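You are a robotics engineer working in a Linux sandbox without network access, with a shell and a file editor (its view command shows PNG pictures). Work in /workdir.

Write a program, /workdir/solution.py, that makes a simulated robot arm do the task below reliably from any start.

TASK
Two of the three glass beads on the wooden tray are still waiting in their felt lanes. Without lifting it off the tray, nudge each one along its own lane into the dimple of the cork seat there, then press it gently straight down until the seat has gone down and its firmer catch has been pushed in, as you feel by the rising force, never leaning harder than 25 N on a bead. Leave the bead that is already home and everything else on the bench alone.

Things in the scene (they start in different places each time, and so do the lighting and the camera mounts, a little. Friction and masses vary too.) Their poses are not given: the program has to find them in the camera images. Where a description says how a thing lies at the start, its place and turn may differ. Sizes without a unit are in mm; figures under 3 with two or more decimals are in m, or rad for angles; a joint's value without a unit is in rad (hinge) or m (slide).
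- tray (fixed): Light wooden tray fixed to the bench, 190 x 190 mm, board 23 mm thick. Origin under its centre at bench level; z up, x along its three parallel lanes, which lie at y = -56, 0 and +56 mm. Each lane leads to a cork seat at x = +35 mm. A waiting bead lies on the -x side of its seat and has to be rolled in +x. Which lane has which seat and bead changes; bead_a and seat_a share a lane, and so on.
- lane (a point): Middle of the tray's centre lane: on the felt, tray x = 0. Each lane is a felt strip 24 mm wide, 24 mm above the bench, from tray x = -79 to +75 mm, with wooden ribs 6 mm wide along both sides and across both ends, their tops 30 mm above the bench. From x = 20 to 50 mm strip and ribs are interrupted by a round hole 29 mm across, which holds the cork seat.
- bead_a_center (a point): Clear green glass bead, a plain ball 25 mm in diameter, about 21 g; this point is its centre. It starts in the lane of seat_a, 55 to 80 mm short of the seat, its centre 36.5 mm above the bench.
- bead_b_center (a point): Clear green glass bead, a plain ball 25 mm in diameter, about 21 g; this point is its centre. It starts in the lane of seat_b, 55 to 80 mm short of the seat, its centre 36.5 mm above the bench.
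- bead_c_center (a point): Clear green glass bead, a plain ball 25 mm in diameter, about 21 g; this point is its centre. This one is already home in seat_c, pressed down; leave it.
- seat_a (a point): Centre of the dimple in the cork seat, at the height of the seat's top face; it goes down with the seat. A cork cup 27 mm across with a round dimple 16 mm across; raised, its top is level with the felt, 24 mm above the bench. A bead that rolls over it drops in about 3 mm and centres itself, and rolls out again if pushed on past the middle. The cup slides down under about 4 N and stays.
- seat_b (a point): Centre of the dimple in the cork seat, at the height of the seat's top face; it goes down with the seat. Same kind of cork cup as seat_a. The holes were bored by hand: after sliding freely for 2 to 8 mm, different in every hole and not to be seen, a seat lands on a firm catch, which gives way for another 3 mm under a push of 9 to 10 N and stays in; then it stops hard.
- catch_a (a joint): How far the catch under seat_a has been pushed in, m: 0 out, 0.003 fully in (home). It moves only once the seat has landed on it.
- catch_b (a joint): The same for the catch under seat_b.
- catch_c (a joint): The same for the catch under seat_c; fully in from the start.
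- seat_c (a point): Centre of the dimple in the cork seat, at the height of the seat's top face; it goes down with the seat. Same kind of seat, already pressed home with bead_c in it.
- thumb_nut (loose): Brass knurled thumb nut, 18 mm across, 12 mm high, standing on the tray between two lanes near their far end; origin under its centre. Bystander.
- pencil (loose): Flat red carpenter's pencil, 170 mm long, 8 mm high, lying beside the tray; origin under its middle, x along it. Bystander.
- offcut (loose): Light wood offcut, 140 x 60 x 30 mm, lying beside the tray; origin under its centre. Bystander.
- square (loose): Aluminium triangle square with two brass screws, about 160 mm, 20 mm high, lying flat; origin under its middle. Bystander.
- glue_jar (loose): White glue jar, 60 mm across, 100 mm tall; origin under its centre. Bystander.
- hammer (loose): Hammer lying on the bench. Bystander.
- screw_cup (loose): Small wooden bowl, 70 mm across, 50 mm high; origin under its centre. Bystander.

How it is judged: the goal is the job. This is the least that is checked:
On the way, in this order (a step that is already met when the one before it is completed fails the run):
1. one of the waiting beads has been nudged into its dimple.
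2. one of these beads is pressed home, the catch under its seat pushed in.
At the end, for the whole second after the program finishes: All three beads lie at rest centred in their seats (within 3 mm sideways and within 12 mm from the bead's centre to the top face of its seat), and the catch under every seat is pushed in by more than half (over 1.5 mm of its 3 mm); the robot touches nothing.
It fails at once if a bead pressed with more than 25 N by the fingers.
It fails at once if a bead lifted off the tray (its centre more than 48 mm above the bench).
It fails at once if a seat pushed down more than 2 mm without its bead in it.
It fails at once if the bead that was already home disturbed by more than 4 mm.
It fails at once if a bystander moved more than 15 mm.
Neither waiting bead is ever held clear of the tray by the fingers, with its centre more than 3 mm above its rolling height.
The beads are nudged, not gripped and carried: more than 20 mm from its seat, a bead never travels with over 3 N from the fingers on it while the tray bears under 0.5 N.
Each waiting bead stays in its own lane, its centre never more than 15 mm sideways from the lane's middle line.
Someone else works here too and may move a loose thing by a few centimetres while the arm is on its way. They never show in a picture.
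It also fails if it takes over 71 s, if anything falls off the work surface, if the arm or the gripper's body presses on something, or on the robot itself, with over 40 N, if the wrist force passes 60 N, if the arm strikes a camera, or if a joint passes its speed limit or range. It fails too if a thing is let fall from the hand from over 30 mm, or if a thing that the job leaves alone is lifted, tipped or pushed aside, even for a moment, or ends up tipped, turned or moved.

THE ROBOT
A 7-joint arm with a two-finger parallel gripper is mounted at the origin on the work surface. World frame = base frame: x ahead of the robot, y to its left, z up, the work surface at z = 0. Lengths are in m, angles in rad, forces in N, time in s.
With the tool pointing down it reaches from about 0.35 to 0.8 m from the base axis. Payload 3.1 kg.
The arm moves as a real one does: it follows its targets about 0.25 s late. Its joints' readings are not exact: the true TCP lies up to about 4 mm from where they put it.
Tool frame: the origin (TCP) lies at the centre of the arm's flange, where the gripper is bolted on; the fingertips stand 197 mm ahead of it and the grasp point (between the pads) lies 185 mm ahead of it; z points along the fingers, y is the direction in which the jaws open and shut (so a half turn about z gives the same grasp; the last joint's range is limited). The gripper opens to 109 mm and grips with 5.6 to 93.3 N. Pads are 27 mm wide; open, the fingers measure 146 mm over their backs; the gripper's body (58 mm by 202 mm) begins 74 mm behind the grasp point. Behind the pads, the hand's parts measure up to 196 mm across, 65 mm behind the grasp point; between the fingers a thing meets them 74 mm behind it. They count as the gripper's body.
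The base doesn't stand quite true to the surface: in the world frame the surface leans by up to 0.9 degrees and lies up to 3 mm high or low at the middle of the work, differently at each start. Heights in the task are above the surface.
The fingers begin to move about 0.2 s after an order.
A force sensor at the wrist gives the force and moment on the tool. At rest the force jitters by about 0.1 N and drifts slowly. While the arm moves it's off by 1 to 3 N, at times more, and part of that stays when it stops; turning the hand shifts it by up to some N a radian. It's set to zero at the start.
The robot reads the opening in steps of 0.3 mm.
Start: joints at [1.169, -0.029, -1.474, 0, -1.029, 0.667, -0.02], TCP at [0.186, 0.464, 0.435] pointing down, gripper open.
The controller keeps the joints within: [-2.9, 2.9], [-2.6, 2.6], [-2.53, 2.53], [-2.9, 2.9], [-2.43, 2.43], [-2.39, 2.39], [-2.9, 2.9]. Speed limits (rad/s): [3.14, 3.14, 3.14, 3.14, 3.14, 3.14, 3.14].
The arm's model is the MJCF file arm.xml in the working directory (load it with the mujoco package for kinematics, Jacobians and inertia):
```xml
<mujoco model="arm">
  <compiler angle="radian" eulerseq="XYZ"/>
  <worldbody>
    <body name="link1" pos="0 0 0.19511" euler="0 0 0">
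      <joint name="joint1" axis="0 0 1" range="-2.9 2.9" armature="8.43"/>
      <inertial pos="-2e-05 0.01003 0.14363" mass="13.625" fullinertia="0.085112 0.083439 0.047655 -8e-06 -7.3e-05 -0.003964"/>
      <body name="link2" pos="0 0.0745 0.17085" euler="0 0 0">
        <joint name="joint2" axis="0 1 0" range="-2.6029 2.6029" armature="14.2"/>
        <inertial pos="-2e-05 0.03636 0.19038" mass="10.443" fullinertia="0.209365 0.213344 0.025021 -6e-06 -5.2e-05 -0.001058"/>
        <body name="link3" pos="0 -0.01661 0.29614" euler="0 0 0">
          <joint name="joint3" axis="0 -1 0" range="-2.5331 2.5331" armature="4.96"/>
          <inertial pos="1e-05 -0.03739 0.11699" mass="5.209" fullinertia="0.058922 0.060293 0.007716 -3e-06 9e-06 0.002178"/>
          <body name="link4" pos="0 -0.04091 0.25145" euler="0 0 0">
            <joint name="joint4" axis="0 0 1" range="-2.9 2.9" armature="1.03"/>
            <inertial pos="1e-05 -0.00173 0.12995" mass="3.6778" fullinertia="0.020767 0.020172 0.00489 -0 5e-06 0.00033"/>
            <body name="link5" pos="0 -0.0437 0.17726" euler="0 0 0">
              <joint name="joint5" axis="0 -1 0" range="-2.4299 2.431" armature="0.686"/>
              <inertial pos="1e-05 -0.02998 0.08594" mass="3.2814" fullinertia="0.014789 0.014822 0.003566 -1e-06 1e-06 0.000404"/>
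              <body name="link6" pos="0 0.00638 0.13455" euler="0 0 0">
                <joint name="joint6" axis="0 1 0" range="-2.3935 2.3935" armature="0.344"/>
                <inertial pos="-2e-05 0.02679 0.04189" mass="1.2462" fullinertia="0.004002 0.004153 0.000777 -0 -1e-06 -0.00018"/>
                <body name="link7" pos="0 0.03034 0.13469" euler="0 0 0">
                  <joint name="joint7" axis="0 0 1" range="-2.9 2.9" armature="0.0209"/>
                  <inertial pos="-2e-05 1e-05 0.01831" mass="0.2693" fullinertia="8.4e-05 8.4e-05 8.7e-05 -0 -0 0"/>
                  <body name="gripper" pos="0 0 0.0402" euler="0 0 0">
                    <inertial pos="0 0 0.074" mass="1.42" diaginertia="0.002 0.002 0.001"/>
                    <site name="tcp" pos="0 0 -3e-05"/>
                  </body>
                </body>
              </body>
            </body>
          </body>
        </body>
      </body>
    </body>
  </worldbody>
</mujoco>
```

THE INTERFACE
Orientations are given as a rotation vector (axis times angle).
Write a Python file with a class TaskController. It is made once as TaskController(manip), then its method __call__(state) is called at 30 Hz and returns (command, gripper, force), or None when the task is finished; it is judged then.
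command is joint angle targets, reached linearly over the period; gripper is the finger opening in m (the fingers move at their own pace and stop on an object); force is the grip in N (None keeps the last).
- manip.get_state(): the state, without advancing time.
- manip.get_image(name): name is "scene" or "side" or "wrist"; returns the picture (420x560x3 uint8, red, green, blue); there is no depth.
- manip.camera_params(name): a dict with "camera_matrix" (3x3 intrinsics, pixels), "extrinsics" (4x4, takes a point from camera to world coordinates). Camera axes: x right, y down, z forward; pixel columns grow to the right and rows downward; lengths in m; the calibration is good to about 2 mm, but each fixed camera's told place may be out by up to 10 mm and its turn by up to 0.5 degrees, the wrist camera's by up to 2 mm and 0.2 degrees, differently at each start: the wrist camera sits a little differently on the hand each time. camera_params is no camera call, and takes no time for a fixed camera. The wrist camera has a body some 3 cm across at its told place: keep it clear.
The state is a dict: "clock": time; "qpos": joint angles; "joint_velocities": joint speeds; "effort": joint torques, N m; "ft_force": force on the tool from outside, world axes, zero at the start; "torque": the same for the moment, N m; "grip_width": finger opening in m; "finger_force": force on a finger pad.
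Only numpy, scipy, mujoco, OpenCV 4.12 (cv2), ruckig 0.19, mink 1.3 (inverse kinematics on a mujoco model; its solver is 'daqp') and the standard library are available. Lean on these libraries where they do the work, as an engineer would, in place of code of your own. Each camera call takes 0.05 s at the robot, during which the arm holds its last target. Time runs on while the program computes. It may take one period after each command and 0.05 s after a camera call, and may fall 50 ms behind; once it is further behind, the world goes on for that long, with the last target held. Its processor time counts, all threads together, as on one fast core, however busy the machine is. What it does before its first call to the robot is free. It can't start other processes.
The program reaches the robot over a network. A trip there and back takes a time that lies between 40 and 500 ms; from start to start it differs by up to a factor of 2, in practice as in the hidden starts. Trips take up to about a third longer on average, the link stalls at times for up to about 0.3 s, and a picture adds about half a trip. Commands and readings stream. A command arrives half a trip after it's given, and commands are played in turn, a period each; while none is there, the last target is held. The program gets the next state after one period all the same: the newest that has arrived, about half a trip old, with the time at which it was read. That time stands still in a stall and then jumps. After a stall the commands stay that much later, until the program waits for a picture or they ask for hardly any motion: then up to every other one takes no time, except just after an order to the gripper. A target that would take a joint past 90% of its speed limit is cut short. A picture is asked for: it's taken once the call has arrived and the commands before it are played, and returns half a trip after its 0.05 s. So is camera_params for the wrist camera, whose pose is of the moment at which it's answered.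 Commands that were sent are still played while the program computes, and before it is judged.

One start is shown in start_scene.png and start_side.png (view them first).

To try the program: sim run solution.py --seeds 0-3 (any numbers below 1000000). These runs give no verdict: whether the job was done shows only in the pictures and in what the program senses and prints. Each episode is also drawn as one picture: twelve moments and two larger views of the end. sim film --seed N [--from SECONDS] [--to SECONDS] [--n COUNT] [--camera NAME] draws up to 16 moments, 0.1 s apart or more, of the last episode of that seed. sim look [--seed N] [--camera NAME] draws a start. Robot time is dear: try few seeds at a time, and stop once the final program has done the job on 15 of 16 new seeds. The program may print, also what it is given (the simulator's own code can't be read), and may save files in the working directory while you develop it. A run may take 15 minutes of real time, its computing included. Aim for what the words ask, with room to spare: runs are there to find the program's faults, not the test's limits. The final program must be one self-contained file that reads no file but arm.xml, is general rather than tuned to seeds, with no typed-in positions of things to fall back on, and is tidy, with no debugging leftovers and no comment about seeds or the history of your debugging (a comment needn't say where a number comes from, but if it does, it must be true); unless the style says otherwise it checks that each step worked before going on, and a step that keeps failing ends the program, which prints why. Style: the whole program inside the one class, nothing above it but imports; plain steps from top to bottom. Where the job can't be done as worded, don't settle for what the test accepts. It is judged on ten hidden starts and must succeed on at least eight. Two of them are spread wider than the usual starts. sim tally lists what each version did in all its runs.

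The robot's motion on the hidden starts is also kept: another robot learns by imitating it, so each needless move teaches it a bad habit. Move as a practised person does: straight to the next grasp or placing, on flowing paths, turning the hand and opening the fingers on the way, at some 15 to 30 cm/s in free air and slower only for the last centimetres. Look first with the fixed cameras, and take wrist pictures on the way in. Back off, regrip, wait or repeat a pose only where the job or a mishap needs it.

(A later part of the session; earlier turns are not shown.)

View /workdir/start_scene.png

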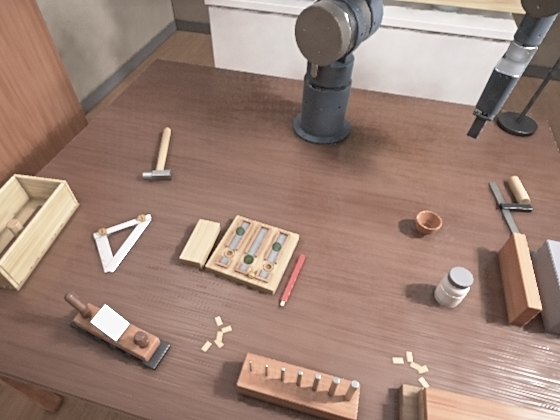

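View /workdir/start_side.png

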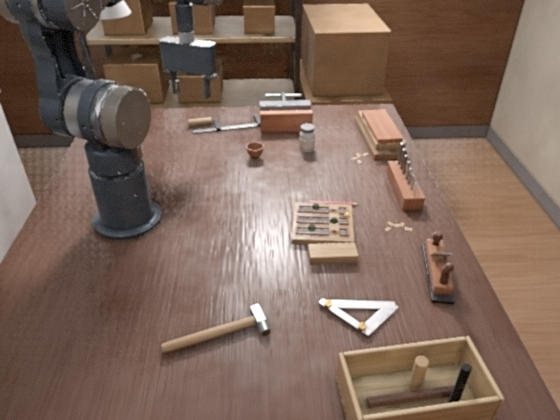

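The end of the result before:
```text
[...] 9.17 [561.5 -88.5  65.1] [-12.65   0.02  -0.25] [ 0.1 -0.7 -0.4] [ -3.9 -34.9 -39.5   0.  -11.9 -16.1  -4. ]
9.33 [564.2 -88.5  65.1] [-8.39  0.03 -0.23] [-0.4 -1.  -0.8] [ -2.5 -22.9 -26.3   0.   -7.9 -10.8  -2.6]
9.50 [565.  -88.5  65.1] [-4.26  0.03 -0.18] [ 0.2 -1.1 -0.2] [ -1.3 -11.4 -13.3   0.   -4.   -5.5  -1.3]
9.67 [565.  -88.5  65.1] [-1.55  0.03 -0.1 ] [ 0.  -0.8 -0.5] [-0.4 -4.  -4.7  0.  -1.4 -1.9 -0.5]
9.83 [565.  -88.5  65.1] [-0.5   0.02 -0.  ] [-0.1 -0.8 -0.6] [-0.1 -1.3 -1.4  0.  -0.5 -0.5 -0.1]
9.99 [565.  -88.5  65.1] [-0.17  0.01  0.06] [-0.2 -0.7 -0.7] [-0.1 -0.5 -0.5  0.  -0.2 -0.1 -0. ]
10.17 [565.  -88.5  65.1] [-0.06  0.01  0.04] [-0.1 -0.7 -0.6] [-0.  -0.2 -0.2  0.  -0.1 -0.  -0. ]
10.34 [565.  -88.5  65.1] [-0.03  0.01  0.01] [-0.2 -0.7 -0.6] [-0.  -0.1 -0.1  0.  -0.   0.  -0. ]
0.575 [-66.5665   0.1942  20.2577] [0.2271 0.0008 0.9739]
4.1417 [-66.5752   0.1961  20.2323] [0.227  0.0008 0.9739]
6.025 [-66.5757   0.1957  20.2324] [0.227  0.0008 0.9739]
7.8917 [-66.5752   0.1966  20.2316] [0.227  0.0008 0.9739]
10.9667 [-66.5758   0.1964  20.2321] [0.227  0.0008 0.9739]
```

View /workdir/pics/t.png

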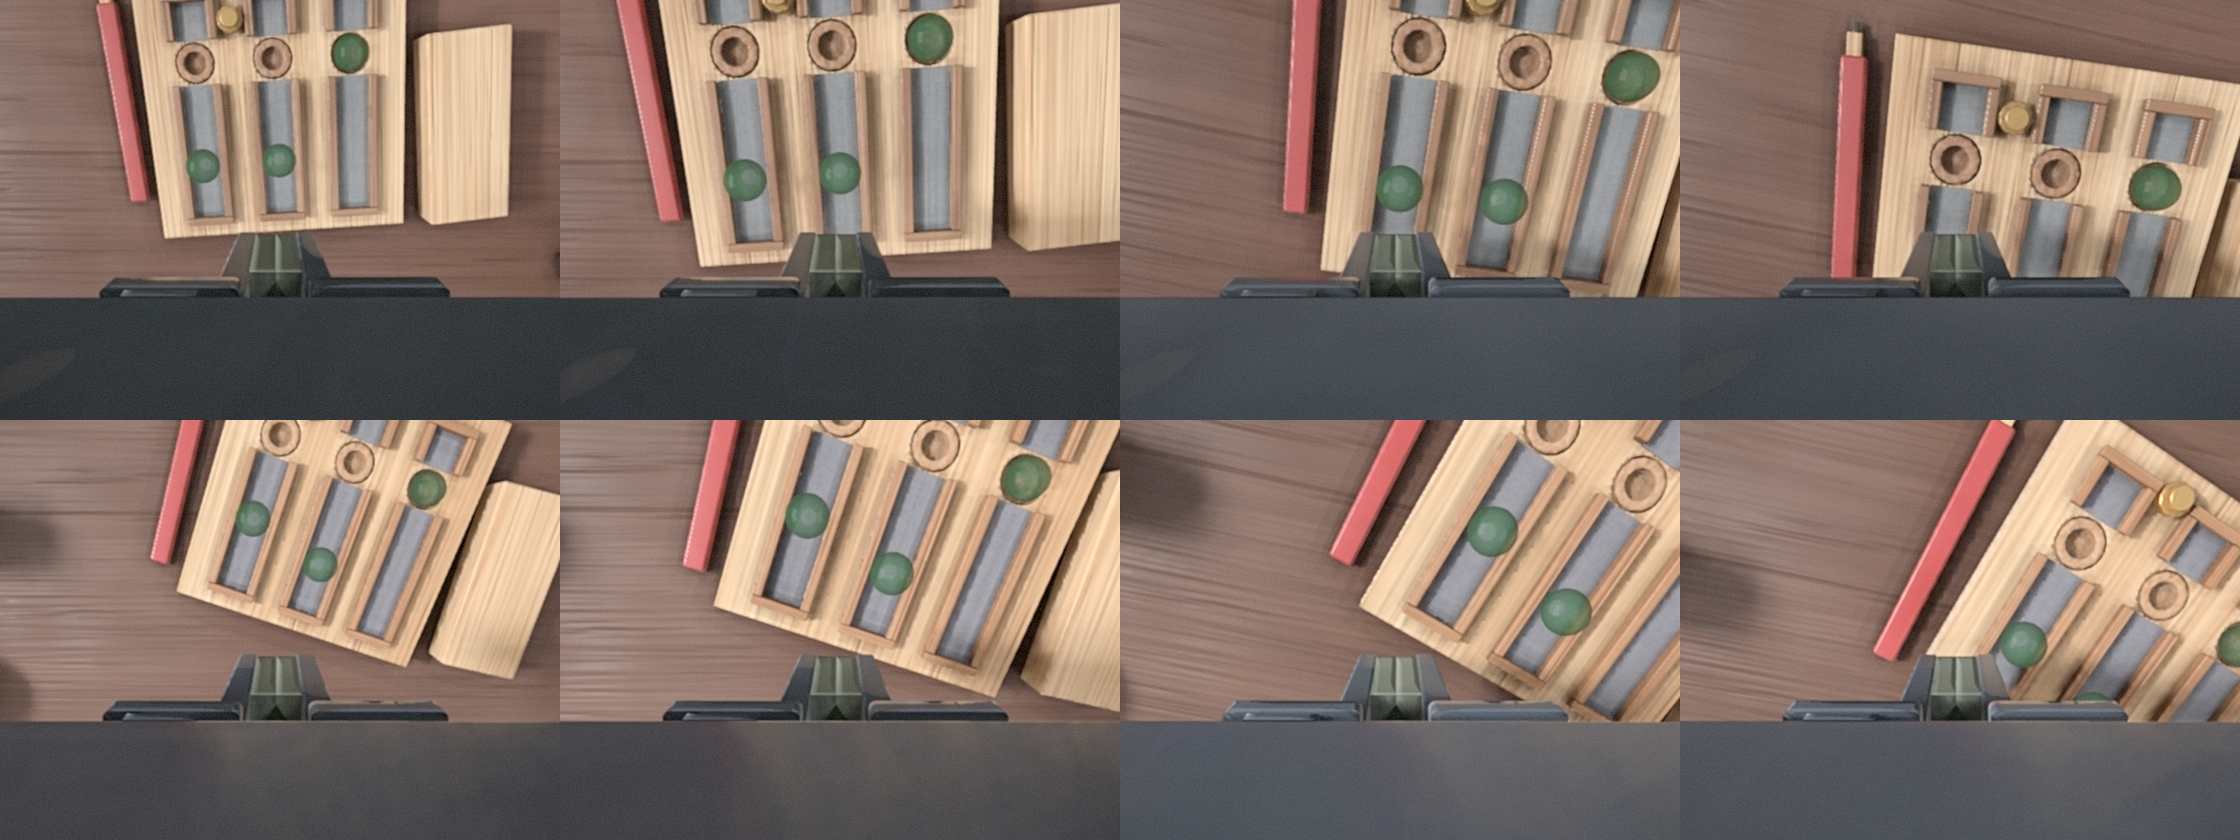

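```bash
cd /workdir; cat > solution.py <<'E'
import cv2
import mink
import mujoco
import numpy as np
import ruckig
from scipy.ndimage import map_coordinates
from scipy.optimize import least_squares
from scipy.spatial.transform import Rotation


class TaskController:
    """Rolls each waiting bead into its seat with the shut fingertips, then presses it home.

    Lengths are in m. Places on the tray are in the tray's frame, and the hand's place is
    the middle of its shut fingertips.
    """

    class Failed(Exception):
        """A step did not work and the job ends."""

    PERIOD = 1 / 30

    # The tray.
    LANES = (-0.056, 0.0, 0.056)
    STRIPS = ((-0.079, 0.020), (0.050, 0.075))
    HALF_LANE = 0.012
    FELT_Z = 0.024
    RIB_Z = 0.030
    SEAT_X = 0.035
    RADIUS = 0.0125
    ROLLING_Z = FELT_Z + RADIUS
    SEATED_Z = ROLLING_Z - 0.003

    # The hand. The wrist camera looks past the face that does the nudging.
    TIP_AHEAD = 0.197
    TIP_FACE = 0.0125
    HAND_DOWN = np.diag([-1.0, 1.0, -1.0])
    GRIP = 60.0

    # Heights of the fingertips above the bench.
    SURVEY_Z = 0.15
    LOOK_Z = 0.08
    CLEAR_Z = 0.054
    NUDGE_Z = 0.0345

    def __init__(self, manip):
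        cv2.setNumThreads(1)
        self.manip = manip
        model = mujoco.MjModel.from_xml_path("arm.xml")
        self.arm = mink.Configuration(model)
        self.sensed_arm = mink.Configuration(model)
        self.reach = mink.FrameTask("tcp", "site", position_cost=1.0, orientation_cost=1.0)
        self.posture = mink.PostureTask(model, cost=[0, 0.002, 0.002, 0.01, 0.002, 0.002, 0])
        self.limits = [mink.ConfigurationLimit(model)]
        self.planner = ruckig.Ruckig(6, self.PERIOD)
        self.plan = ruckig.InputParameter(6)
        self.step = ruckig.OutputParameter(6)
        self.templates = self.draw_templates()
        self.state = None
        self.tray = None
        self.steps = self.run()

    def __call__(self, state):
        self.state = state
        return next(self.steps, None)

    # ------------------------------------------------------------------ seeing

    def picture(self, name):
        image = self.manip.get_image(name)
        params = self.manip.camera_params(name)
        return image, np.asarray(params["camera_matrix"]), np.asarray(params["extrinsics"])

    @staticmethod
    def transform(pose, points):
        return np.asarray(points) @ pose[:3, :3].T + pose[:3, 3]

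    @staticmethod
    def pose_matrix(values):
        """4x4 pose from x, y, z, roll, pitch, yaw."""
        pose = np.eye(4)
        pose[:3, :3] = Rotation.from_euler("xyz", values[3:]).as_matrix()
        pose[:3, 3] = values[:3]
        return pose

    def project(self, view, tray, points):
        _, intrinsics, camera = view
        rays = self.transform(np.linalg.inv(camera) @ tray, points) @ intrinsics.T
        return rays[..., :2] / rays[..., 2:]

    @staticmethod
    def warmth(image):
        """Red less blue: high on wood and cork, low on felt, beads and the bench."""
        return image[..., 0].astype(np.float32) - image[..., 2]

    @staticmethod
    def greenness(image):
        red, green, blue = np.moveaxis(image.astype(np.float32), -1, 0)
        return (green - (red + blue) / 2) / (red + green + blue + 30)

    def draw_templates(self):
        """The tray's pattern of wood and felt from above, 3 mm a pixel, at every turn."""
        y, x = np.mgrid[-0.132:0.133:0.001, -0.132:0.133:0.001][:, :264, :264] + 0.0005
        wood = (np.abs(x) < 0.095) & (np.abs(y) < 0.095)
        for lane in self.LANES:
            for start, end in self.STRIPS:
                wood &= ~((np.abs(y - lane) < self.HALF_LANE) & (x > start) & (x < end))
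        templates = []
        for degrees in range(-180, 180, 4):
            turn = cv2.getRotationMatrix2D((131.5, 131.5), -degrees, 1.0)
            turned = cv2.warpAffine(wood.astype(np.float32), turn, (264, 264))
            small = cv2.resize(turned, (88, 88), interpolation=cv2.INTER_AREA)
            templates.append((np.radians(degrees), small - cv2.GaussianBlur(small, (0, 0), 5)))
        return templates

    def search_tray(self, view, centre, half_size, near_yaw=None):
        """Match the templates against the view laid flat; gives the score and the tray's pose."""
        xs, ys = (np.arange(c - h, c + h, 0.003) for c, h in zip(centre, half_size))
        x, y = np.meshgrid(xs, ys)
        plane = np.stack([x, y, np.full_like(x, self.FELT_Z)], -1)
        pixels = self.project(view, np.eye(4), plane).astype(np.float32)
        flat = cv2.remap(self.warmth(view[0]), pixels, None, cv2.INTER_LINEAR,
                         borderMode=cv2.BORDER_REPLICATE)
        flat -= cv2.GaussianBlur(flat, (0, 0), 5)
        best = (-1.0, None)
        for yaw, template in self.templates:
            if near_yaw is not None and np.cos(yaw - near_yaw) < np.cos(0.2):
                continue
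            scores = cv2.matchTemplate(flat, template, cv2.TM_CCOEFF_NORMED)
            _, score, _, (column, row) = cv2.minMaxLoc(scores)
            if score > best[0]:
                place = [xs[column] + 43.5 * 0.003, ys[row] + 43.5 * 0.003, 0, 0, 0, yaw]
                best = (score, self.pose_matrix(np.array(place)))
        return best

    def felt_outline(self, eye):
        """Points round the felt as seen from the eye, each with its outward direction."""
        outline = []
        for lane in self.LANES:
            for start, end in self.STRIPS:
                for side in (-1, 1):
                    y = lane + side * self.HALF_LANE
                    z = self.RIB_Z if side * (eye[1] - y) > 0 else self.FELT_Z
                    for x in np.arange(start + 0.005, end - 0.004, 0.004):
                        outline.append([x, y, z, 0, side, 0])
                for side, x in ((-1, start), (1, end)):
                    ribbed = abs(x - self.SEAT_X) > 0.02
                    z = self.RIB_Z if ribbed and side * (eye[0] - x) > 0 else self.FELT_Z
                    for y in lane + np.linspace(-0.007, 0.007, 7):
                        outline.append([x, y, z, side, 0, 0])
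        return np.hsplit(np.array(outline), 2)

    def fit_tray(self, view, tray):
        """Refine the tray's pose on the edges of the felt in a wrist picture."""
        image, _, camera = view
        warmth = cv2.GaussianBlur(self.warmth(image), (0, 0), 0.8)
        hidden = (self.greenness(image) > 0.05) | self.hand_mask(image)
        hidden = cv2.dilate(hidden.astype(np.uint8), np.ones((7, 7), np.uint8))
        for span in (9, 4, 3):
            points, outward = self.felt_outline(self.transform(np.linalg.inv(tray), camera[:3, 3]))
            pixels = self.project(view, tray, points)
            along = self.project(view, tray, points + 0.001 * np.cross(outward, [0, 0, 1])) - pixels
            normals = along[:, ::-1] * [1, -1] / np.linalg.norm(along, axis=1, keepdims=True)
            offsets = np.arange(-span, span + 0.1, 0.25)
            probes = (pixels[:, None] + offsets[:, None] * normals[:, None]).T[::-1]
            rise = np.gradient(map_coordinates(warmth, probes, order=1), 0.25, axis=0)
            weights = np.maximum(rise - 0.5 * rise.max(0), 0) + 1e-9
            shifts = offsets @ weights / weights.sum(0)
            seen = ~map_coordinates(hidden, probes, order=0, cval=1).any(0) & (rise.max(0) > 3)
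            if seen.sum() < 80:
                return None
            edges = (pixels + shifts[:, None] * normals)[seen]

            def misfit(change):
                pose = tray @ self.pose_matrix(change[:6])
                gaps = (self.project(view, pose, points[seen]) - edges) * normals[seen]
                return np.r_[gaps.sum(1) + change[6], pose[:2, 2] / 0.01]

            fit = least_squares(misfit, np.zeros(7), loss="soft_l1", f_scale=0.4,
                                x_scale="jac", max_nfev=12)
            tray = tray @ self.pose_matrix(fit.x[:6])
        self.q=(seen.sum(),np.median(np.abs(fit.fun)),fit.x[6],edges)
        return tray if np.median(np.abs(fit.fun)) < 0.7 else None

    @staticmethod
    def hand_mask(image):
        """The part of a wrist picture that the shut hand may cover."""
        mask = np.zeros(image.shape[:2], bool)
        mask[272:] = True
        mask[227:, 212:338] = True
        return mask

    def find_beads(self, view, tray, heights):
        """For each lane, the x and y of its bead if its centre is at the given height, or None."""
        image, intrinsics, camera = view
        green = (cv2.GaussianBlur(self.greenness(image), (0, 0), 1.0) > 0.05).astype(np.uint8)
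        hand = cv2.dilate(self.hand_mask(image).astype(np.uint8), np.ones((3, 3), np.uint8))
        return green
E
cat > dev/b.py <<'E'
import pickle,glob,cv2,numpy as np,sys,time
sys.path.insert(0,'.')
from solution import *
np.set_printoptions(precision=2,suppress=True,linewidth=200)
TaskController.run=lambda s:None
c=TaskController(None)
def V(p): return p[1],p[2]['camera_matrix'],p[2]['extrinsics']
def S(T): return None if T is None else np.r_[T[:3,3]*1000,Rotation.from_matrix(T[:3,:3]).as_euler('xyz',degrees=True)]
rows=[]
for f in sorted(glob.glob('data/p1*')):
    log,pics=pickle.load(open(f,'rb'))
    for i in (1,0):
        t=time.time();sc,T=c.search_tray(V(pics[i]),(0.58,0),(0.4,0.55));print(pics[i][0],sc,S(T),time.time()-t)
    sc,T=c.search_tray(V(pics[3]),T[:2,3],(0.17,0.17),np.arctan2(T[1,0],T[0,0]));print(sc,S(T))
    r=[]
    for p in pics[3:7]:
        t=time.time();T2=c.fit_tray(V(p),T);print(S(T2),c.q[:3],time.time()-t)
        if T2 is not None:T=T2
        im=cv2.resize(p[1][:300],None,fx=2,fy=2)
        for e in c.q[3]: cv2.circle(im,(int(e[0]*2+1),int(e[1]*2+1)),1,(255,0,0),-1)
        r.append(im)
    g=cv2.resize(np.clip(c.greenness(pics[4][1][:300])*1200+60,0,255).astype(np.uint8),None,fx=2,fy=2)
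    rows.append(np.hstack([r[0],np.dstack([g]*3)]))
cv2.imwrite('pics/t.png',np.vstack(rows)[...,::-1])
E
python dev/b.py
```

View /workdir/pics/t.png

```text
side 0.7146860361099243 [ 577.5 -152.5    0.     0.     0.     4. ] 0.2680222988128662
scene 0.40651968121528625 [ 574.5 -140.5    0.     0.     0.     4. ] 0.2818422317504883
0.6324044466018677 [ 574. -138.    0.    0.    0.    4.]
[ 574.28 -136.13   -2.26    1.11   -0.42    3.64] (np.int64(188), np.float64(0.197780255327271), np.float64(0.04517222591917235)) 0.037793874740600586
[ 573.9  -136.36   -2.26    1.31   -0.56    3.56] (np.int64(169), np.float64(0.2082996225327441), np.float64(0.10444985770612418)) 0.03396463394165039
[ 573.51 -136.93   -3.65    0.24   -0.66    3.57] (np.int64(163), np.float64(0.21252388508787623), np.float64(0.06875367477914841)) 0.04284238815307617
[ 573.68 -136.58   -2.92    0.58   -0.52    3.7 ] (np.int64(117), np.float64(0.27321956141773596), np.float64(0.07670927336618438)) 0.0360109806060791
side 0.5533933043479919 [595.5  30.5   0.    0.    0.  -20. ] 0.25188708305358887
scene 0.5305424928665161 [580.5  18.5   0.    0.    0.  -20. ] 0.2549171447753906
0.6364629864692688 [580.  15.   0.   0.   0. -20.]
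[581.02  15.6   -1.3    0.81  -0.3  -18.8 ] (np.int64(182), np.float64(0.1368656920061847), np.float64(-0.047954452131078365)) 0.042107582092285156
[580.44  15.45  -1.69   1.07   0.22 -18.92] (np.int64(167), np.float64(0.13541275049223006), np.float64(0.05144267843599005)) 0.037851810455322266
[580.    14.82  -2.24   0.91  -0.07 -18.83] (np.int64(137), np.float64(0.12198657464523634), np.float64(0.17992598701513232)) 0.04303169250488281
[580.45  15.19  -2.07   1.04  -0.22 -18.77] (np.int64(103), np.float64(0.19125469476107215), np.float64(0.11127243941824216)) 0.04186606407165527
```

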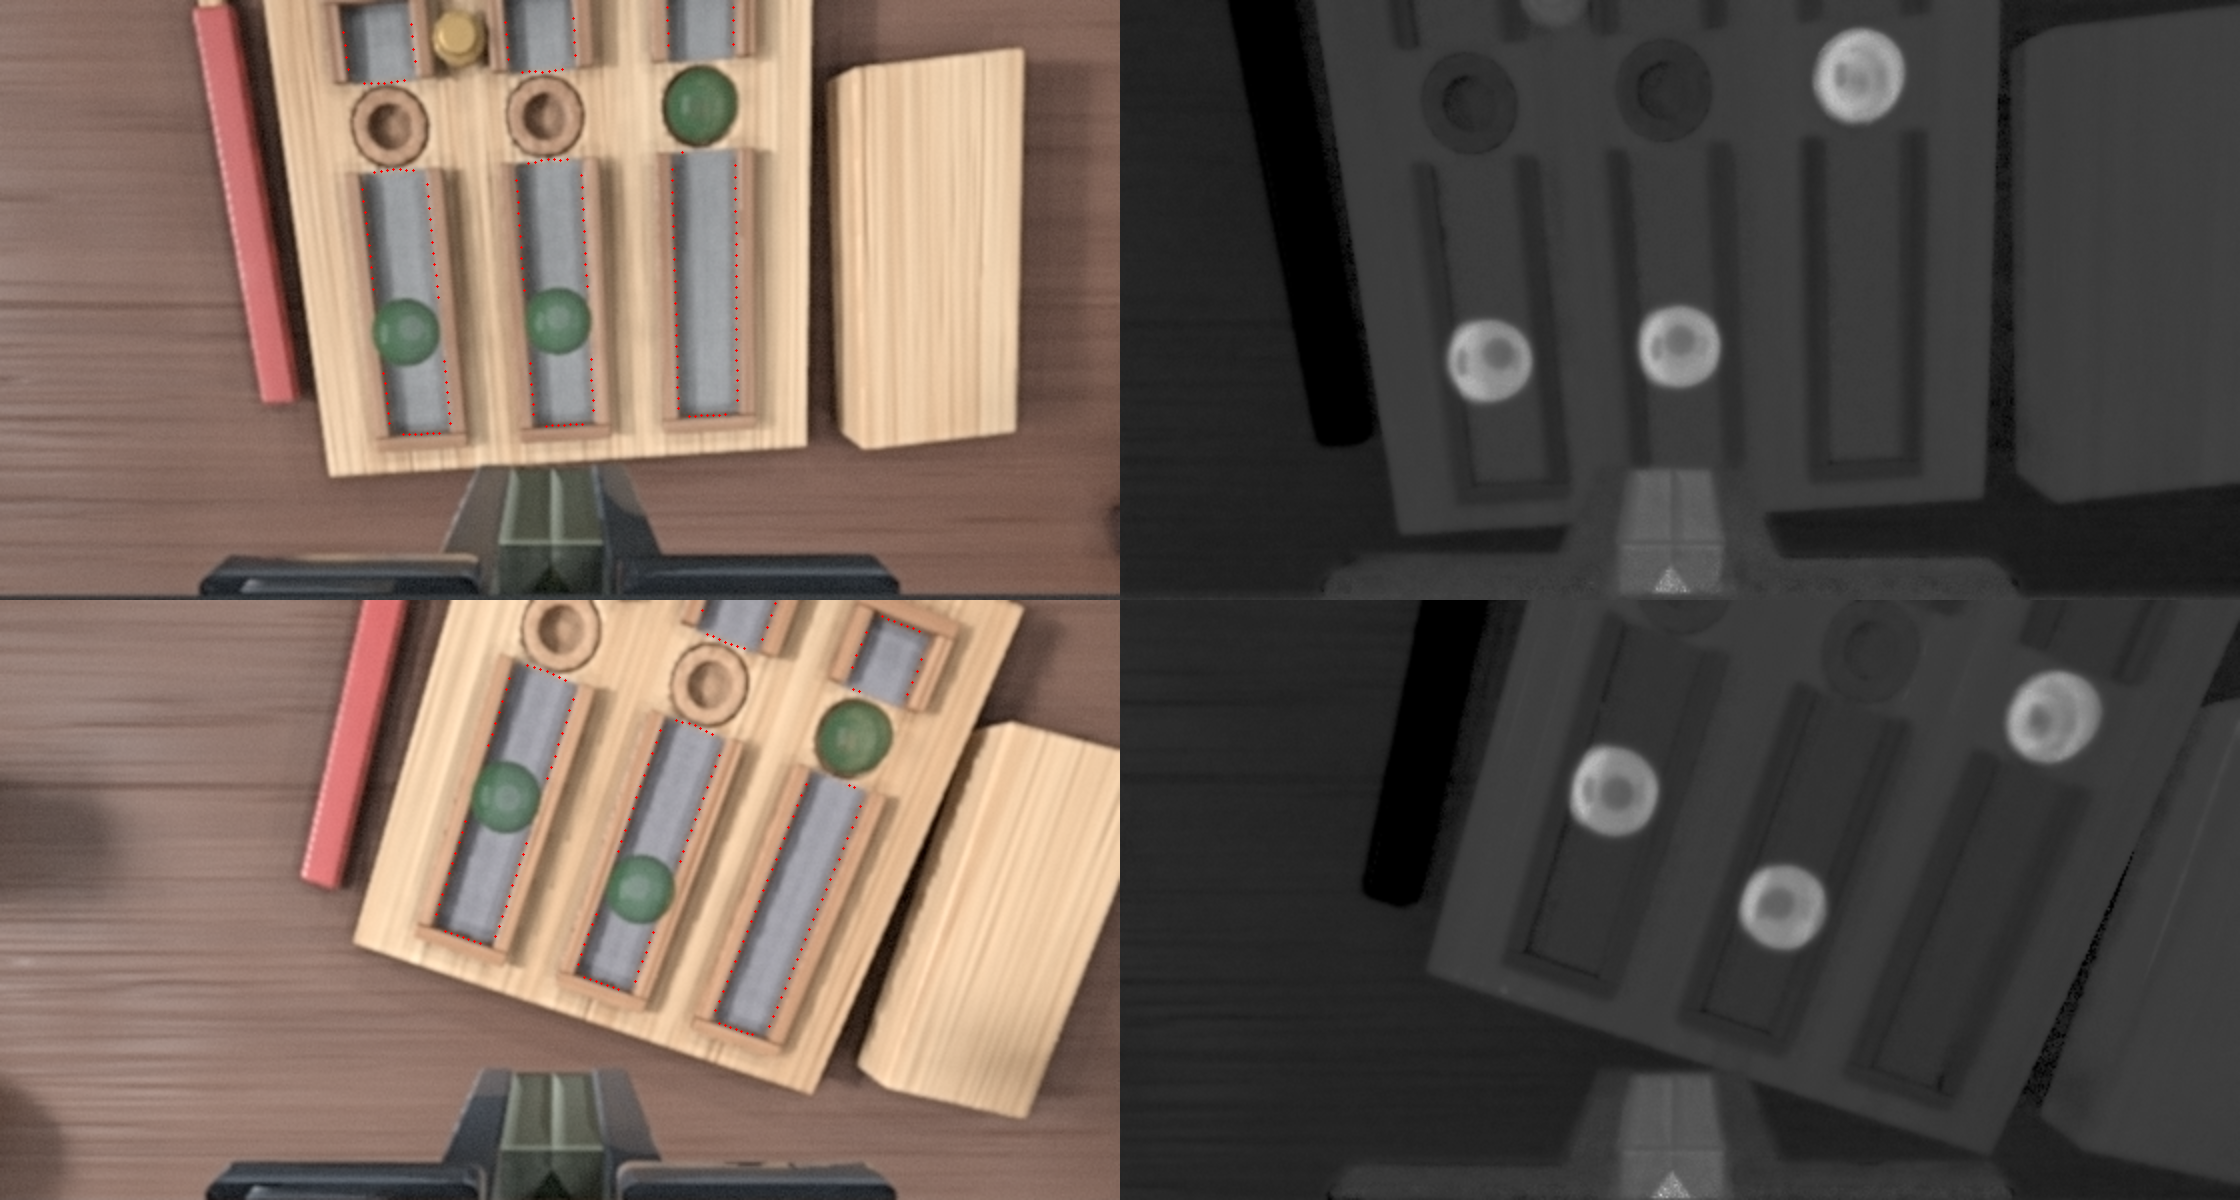

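```bash
cd /workdir; python - <<'E'
s=open('solution.py').read()
s=s[:s.index('    def find_beads')]
s=s.replace("        self.q=(seen.sum(),np.median(np.abs(fit.fun)),fit.x[6],edges)\n","")
s=s.replace('''    def warmth(image):
        """Red less blue: high on wood and cork, low on felt, beads and the bench."""
        return image[..., 0].astype(np.float32) - image[..., 2]''','''    def warmth(image, blue_share=1.0):
        """Red less blue: high on wood and cork, low on felt, beads and the bench."""
        return image[..., 0] - np.float32(blue_share) * image[..., 2]''')
s=s.replace("self.warmth(view[0])","self.warmth(view[0], 0.6)")
s+='''    def find_beads(self, view, height):
        """The tray x of the bead in each lane that shows one, its centre taken at this height."""
        image, intrinsics, camera = view
        camera = np.linalg.inv(self.tray) @ camera
        green = cv2.GaussianBlur(self.greenness(image), (0, 0), 1.0) > 0.05
        green = (green & ~self.hand_mask(image)).astype(np.uint8)
        beads = {}
        for contour in cv2.findContours(green, cv2.RETR_EXTERNAL, cv2.CHAIN_APPROX_SIMPLE)[0]:
            blob = cv2.moments(cv2.convexHull(contour))
            if blob["m00"] < 100:
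                continue
            pixel = np.array([blob["m10"], blob["m01"], blob["m00"]]) / blob["m00"]
            ray = camera[:3, :3] @ np.linalg.solve(intrinsics, pixel)
            depth = (height - camera[2, 3]) / ray[2]
            x, y, _ = camera[:3, 3] + depth * ray
            size = blob["m00"] / (np.pi * (self.RADIUS * intrinsics[0, 0] / depth) ** 2)
            for lane in self.LANES:
                if abs(y - lane) < 0.01 and abs(x) < 0.08 and 0.5 < size < 1.6:
                    beads[lane] = x
        return beads

    # ------------------------------------------------------------------ moving

    def hand_pose(self, joints):
        """x, y, z, roll, pitch and yaw of the fingertips; the angles are 0 straight down."""
        self.sensed_arm.update(np.asarray(joints))
        flange = self.sensed_arm.get_transform_frame_to_world("tcp", "site").as_matrix()
        angles = Rotation.from_matrix(flange[:3, :3] @ self.HAND_DOWN).as_euler("xyz")
        return np.r_[self.transform(flange, [0, 0, self.TIP_AHEAD]), angles]

    def on_tray(self, place):
        return self.transform(np.linalg.inv(self.tray), place[:3])

    def sensed_tip(self):
        return self.on_tray(self.hand_pose(self.state["qpos"]))

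    def aim(self, place, speed):
        """Head for a place on the tray with the hand upright and square to the lanes."""
        yaw = np.arctan2(self.tray[1, 0], self.tray[0, 0])
        goal = np.r_[self.transform(self.tray, place), 0, 0, yaw]
        way = np.abs(goal[:3] - self.plan.current_position[:3]) + 1e-9
        self.plan.target_position = goal
        self.plan.max_velocity = [speed * way.max() / np.linalg.norm(way)] * 3 + [1.2] * 3

    def advance(self):
        """The next command on the way to the place aimed at."""
        self.planner.update(self.plan, self.step)
        self.step.pass_to_input(self.plan)
        pose = self.pose_matrix(np.array(self.step.new_position))
        turn = pose[:3, :3] @ self.HAND_DOWN
        self.reach.set_target(mink.SE3.from_rotation_and_translation(
            mink.SO3.from_matrix(turn), pose[:3, 3] - self.TIP_AHEAD * turn[:, 2]))
        for _ in range(2):
            change = mink.solve_ik(self.arm, [self.reach, self.posture], 1.0, "daqp",
                                   damping=1e-3, limits=self.limits)
            self.arm.integrate_inplace(change, 1.0)
        return self.arm.q.copy(), 0.0, self.GRIP

    def time_left(self):
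        return self.step.trajectory.duration - self.step.time

    def move(self, place, speed, blend=0.0):
        """Move to a place, leaving the last `blend` seconds to flow into the next move."""
        self.aim(place, speed)
        yield self.advance()
        while self.time_left() > blend:
            yield self.advance()

    def settle(self, within):
        """Let the lagging arm catch up with its target."""
        for _ in range(90):
            if np.linalg.norm(self.sensed_tip() - self.on_tray(self.plan.target_position)) < within:
                return
            yield self.advance()
        raise self.Failed("the arm does not reach its target")

    # ------------------------------------------------------------------ the job

    def run(self):
        try:
            yield from self.job()
        except self.Failed as reason:
            print(f"Stopped: {reason}.")

    def job(self):
        joints = np.array(self.state["qpos"])
        self.arm.update(joints)
        self.posture.set_target(joints)
        self.plan.current_position = self.hand_pose(joints)
        self.plan.max_acceleration = [0.7] * 3 + [3.0] * 3
        self.plan.max_jerk = [5.0] * 3 + [20.0] * 3

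        matches = [self.search_tray(self.picture(name), (0.58, 0), (0.4, 0.55))
                   for name in ("scene", "side")]
        score, self.tray = max(matches, key=lambda match: match[0])
        yield from self.move([-0.06, 0.02, self.SURVEY_Z], 0.3)
        yield from self.settle(0.001)
        view = self.picture("wrist")
        yaw = np.arctan2(self.tray[1, 0], self.tray[0, 0])
        score, rough = self.search_tray(view, self.tray[:2, 3], (0.17, 0.17), yaw)
        self.tray = self.fit_tray(view, rough)
        beads = self.find_beads(view, self.ROLLING_Z)
        print(beads)
        for lane in sorted((l for l in beads if beads[l] < 0.015), reverse=True):
            start = beads[lane] - self.RADIUS - self.TIP_FACE - 0.01
            yield from self.move([start, lane, self.CLEAR_Z], 0.2, 0.2)
            yield from self.move([start, lane, self.NUDGE_Z], 0.08)
            yield from self.settle(0.001)
            self.picture("wrist")
            end = self.SEAT_X - self.RADIUS - self.TIP_FACE - 0.004
            yield from self.move([-0.02, lane, self.NUDGE_Z], 0.03)
            yield from self.settle(0.001)
            print("mid", self.find_beads(self.picture("wrist"), self.ROLLING_Z), self.sensed_tip())
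            yield from self.move([end, lane, self.NUDGE_Z], 0.03)
            yield from self.settle(0.0005)
            print("end", self.find_beads(self.picture("wrist"), self.SEATED_Z), self.sensed_tip())
            yield from self.move([end, lane, self.CLEAR_Z], 0.1)
            yield from self.move([self.SEAT_X, lane, self.CLEAR_Z], 0.1)
            yield from self.move([self.SEAT_X, lane, 0.05], 0.1)
            yield from self.settle(0.0005)
            zero = self.state["ft_force"][2]
            self.aim([self.SEAT_X, lane, 0.028], 0.002)
            yield self.advance()
            while self.state["ft_force"][2] - zero < 14 and self.time_left() > 0:
                yield self.advance()
            self.aim(self.on_tray(self.plan.current_position), 0.002)
            for _ in range(30):
                yield self.advance()
            yield from self.move([self.SEAT_X, lane, 0.06], 0.1)
            yield from self.move([-0.07, lane, self.LOOK_Z], 0.2)
            yield from self.settle(0.001)
            self.picture("wrist")
'''
open('solution.py','w').write(s)
E
cat > dev/wrap.txt <<'E'

import pickle, time
Base=TaskController
class TaskController(Base):
    def __init__(s,m):
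        s.log=[];s.pics=[];super().__init__(m)
    def picture(s,n):
        v=super().picture(n); s.pics.append((n,v,len(s.log),s.tray)); return v
    def __call__(s,st):
        r=super().__call__(st)
        if r is None:
            f='/workdir/data/r_%d.pkl'%int(time.time()*1000%1e9); print(f)
            pickle.dump((s.log,s.pics),open(f,'wb'))
        else: s.log.append((st,np.array(s.plan.current_position),s.tray,r[0]))
        return r
E
cat > dev/run.sh <<'E'
cd /workdir; cat solution.py dev/wrap.txt > dev/logged.py; sim run dev/logged.py --seeds $1
E
cat > dev/plot.py <<'E'
import pickle,glob,cv2,numpy as np,sys
sys.path.insert(0,'.')
from solution import *
np.set_printoptions(precision=2,suppress=True,linewidth=200)
c=TaskController(None)
def load(f):
    log,pics=pickle.load(open(f,'rb'));R=[]
    for st,p,T,q in log:
        c.tray=T
        R.append(np.r_[st['clock'],c.on_tray(p)*1000,c.on_tray(c.hand_pose(st['qpos']))*1000,st['ft_force'],st['grip_width']*1000,st['finger_force']])
    return np.array(R),pics
def plot(R,W=1800,H=400):
    im=np.full((H,W,3),255,np.uint8);t=R[:,0];X=(t-t[0])/(t[-1]-t[0])*W
    for v in range(-5,30,5): y=int(H-(v+5)/35*H);cv2.line(im,(0,y),(W,y),(220,220,220));cv2.putText(im,'%d N/%d mm'%(v,v+30),(0,y),0,.4,(0,0,0))
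    for s in range(int(t[-1])+1): x=int((s-t[0])/(t[-1]-t[0])*W);cv2.line(im,(x,0),(x,H),(235,235,235));cv2.putText(im,str(s),(x,12),0,.4,(0,0,0))
    for v,col in((R[:,3]-30,(255,150,0)),(R[:,6]-30,(255,0,0)),(R[:,9],(0,0,255)),(R[:,7],(0,160,0)),(R[:,8],(0,180,220)),(R[:,4]/10+10,(150,150,150))):
        cv2.polylines(im,[np.c_[X,H-(v+5)/35*H].astype(np.int32)],False,col,1,cv2.LINE_AA)
    return im
if __name__=='__main__':
    import os
    fs=sorted(glob.glob('data/r_*'),key=os.path.getmtime)[-int(sys.argv[1]):];print(fs)
    L=[load(f) for f in fs]
    cv2.imwrite('pics/plot.png',np.vstack([plot(R) for R,_ in L]))
    ims=[p[1][0][:300] for _,P in L for p in P if p[0]=='wrist']
    while len(ims)%4: ims.append(ims[0]*0)
    cv2.imwrite('pics/t.png',np.vstack([np.hstack(ims[i:i+4]) for i in range(0,len(ims),4)])[...,::-1])
E
sh dev/run.sh 3; python dev/plot.py 1
```

View /workdir/pics/plot.png

View /workdir/pics/t.png

```text
seed 3: ran (46.65 s, 0.29 s of it while the program computed)
  peaks (forces smoothed over 0.04 s; joint_speed as a share of its limit): {'wrist_N': 15.92, 'joint_speed': 0.24}
  printed:
    {0.0: np.float64(-0.03705800950573903), 0.056: np.float64(-0.03755307822043655), -0.056: np.float64(0.03451113063589044)}
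    mid {0.056: np.float64(0.006128921264903997), -0.056: np.float64(0.03542910133534141)} [-0.02089592  0.05599758  0.03430163]
    end {0.056: np.float64(0.034090287328713664), -0.056: np.float64(0.03596373687951243)} [0.00561833 0.0559675  0.0344867 ]
    mid {0.0: np.float64(0.006034583913234838), -0.056: np.float64(0.03571754947542656), 0.056: np.float64(0.03573357366540932)} [-2.09276787e-02  5.63060238e-05  3.42954621e-02]
    end {0.0: np.float64(0.03434145667820749), 0.056: np.float64(0.03611319691548405), -0.056: np.float64(0.03626520470438718)} [5.56433784e-03 1.52956597e-05 3.44566042e-02]
    /workdir/data/r_214978355.pkl
seed 3 drawn, picture: /workdir/pics/film_4_3.png
1 run
['data/r_214978355.pkl']
```

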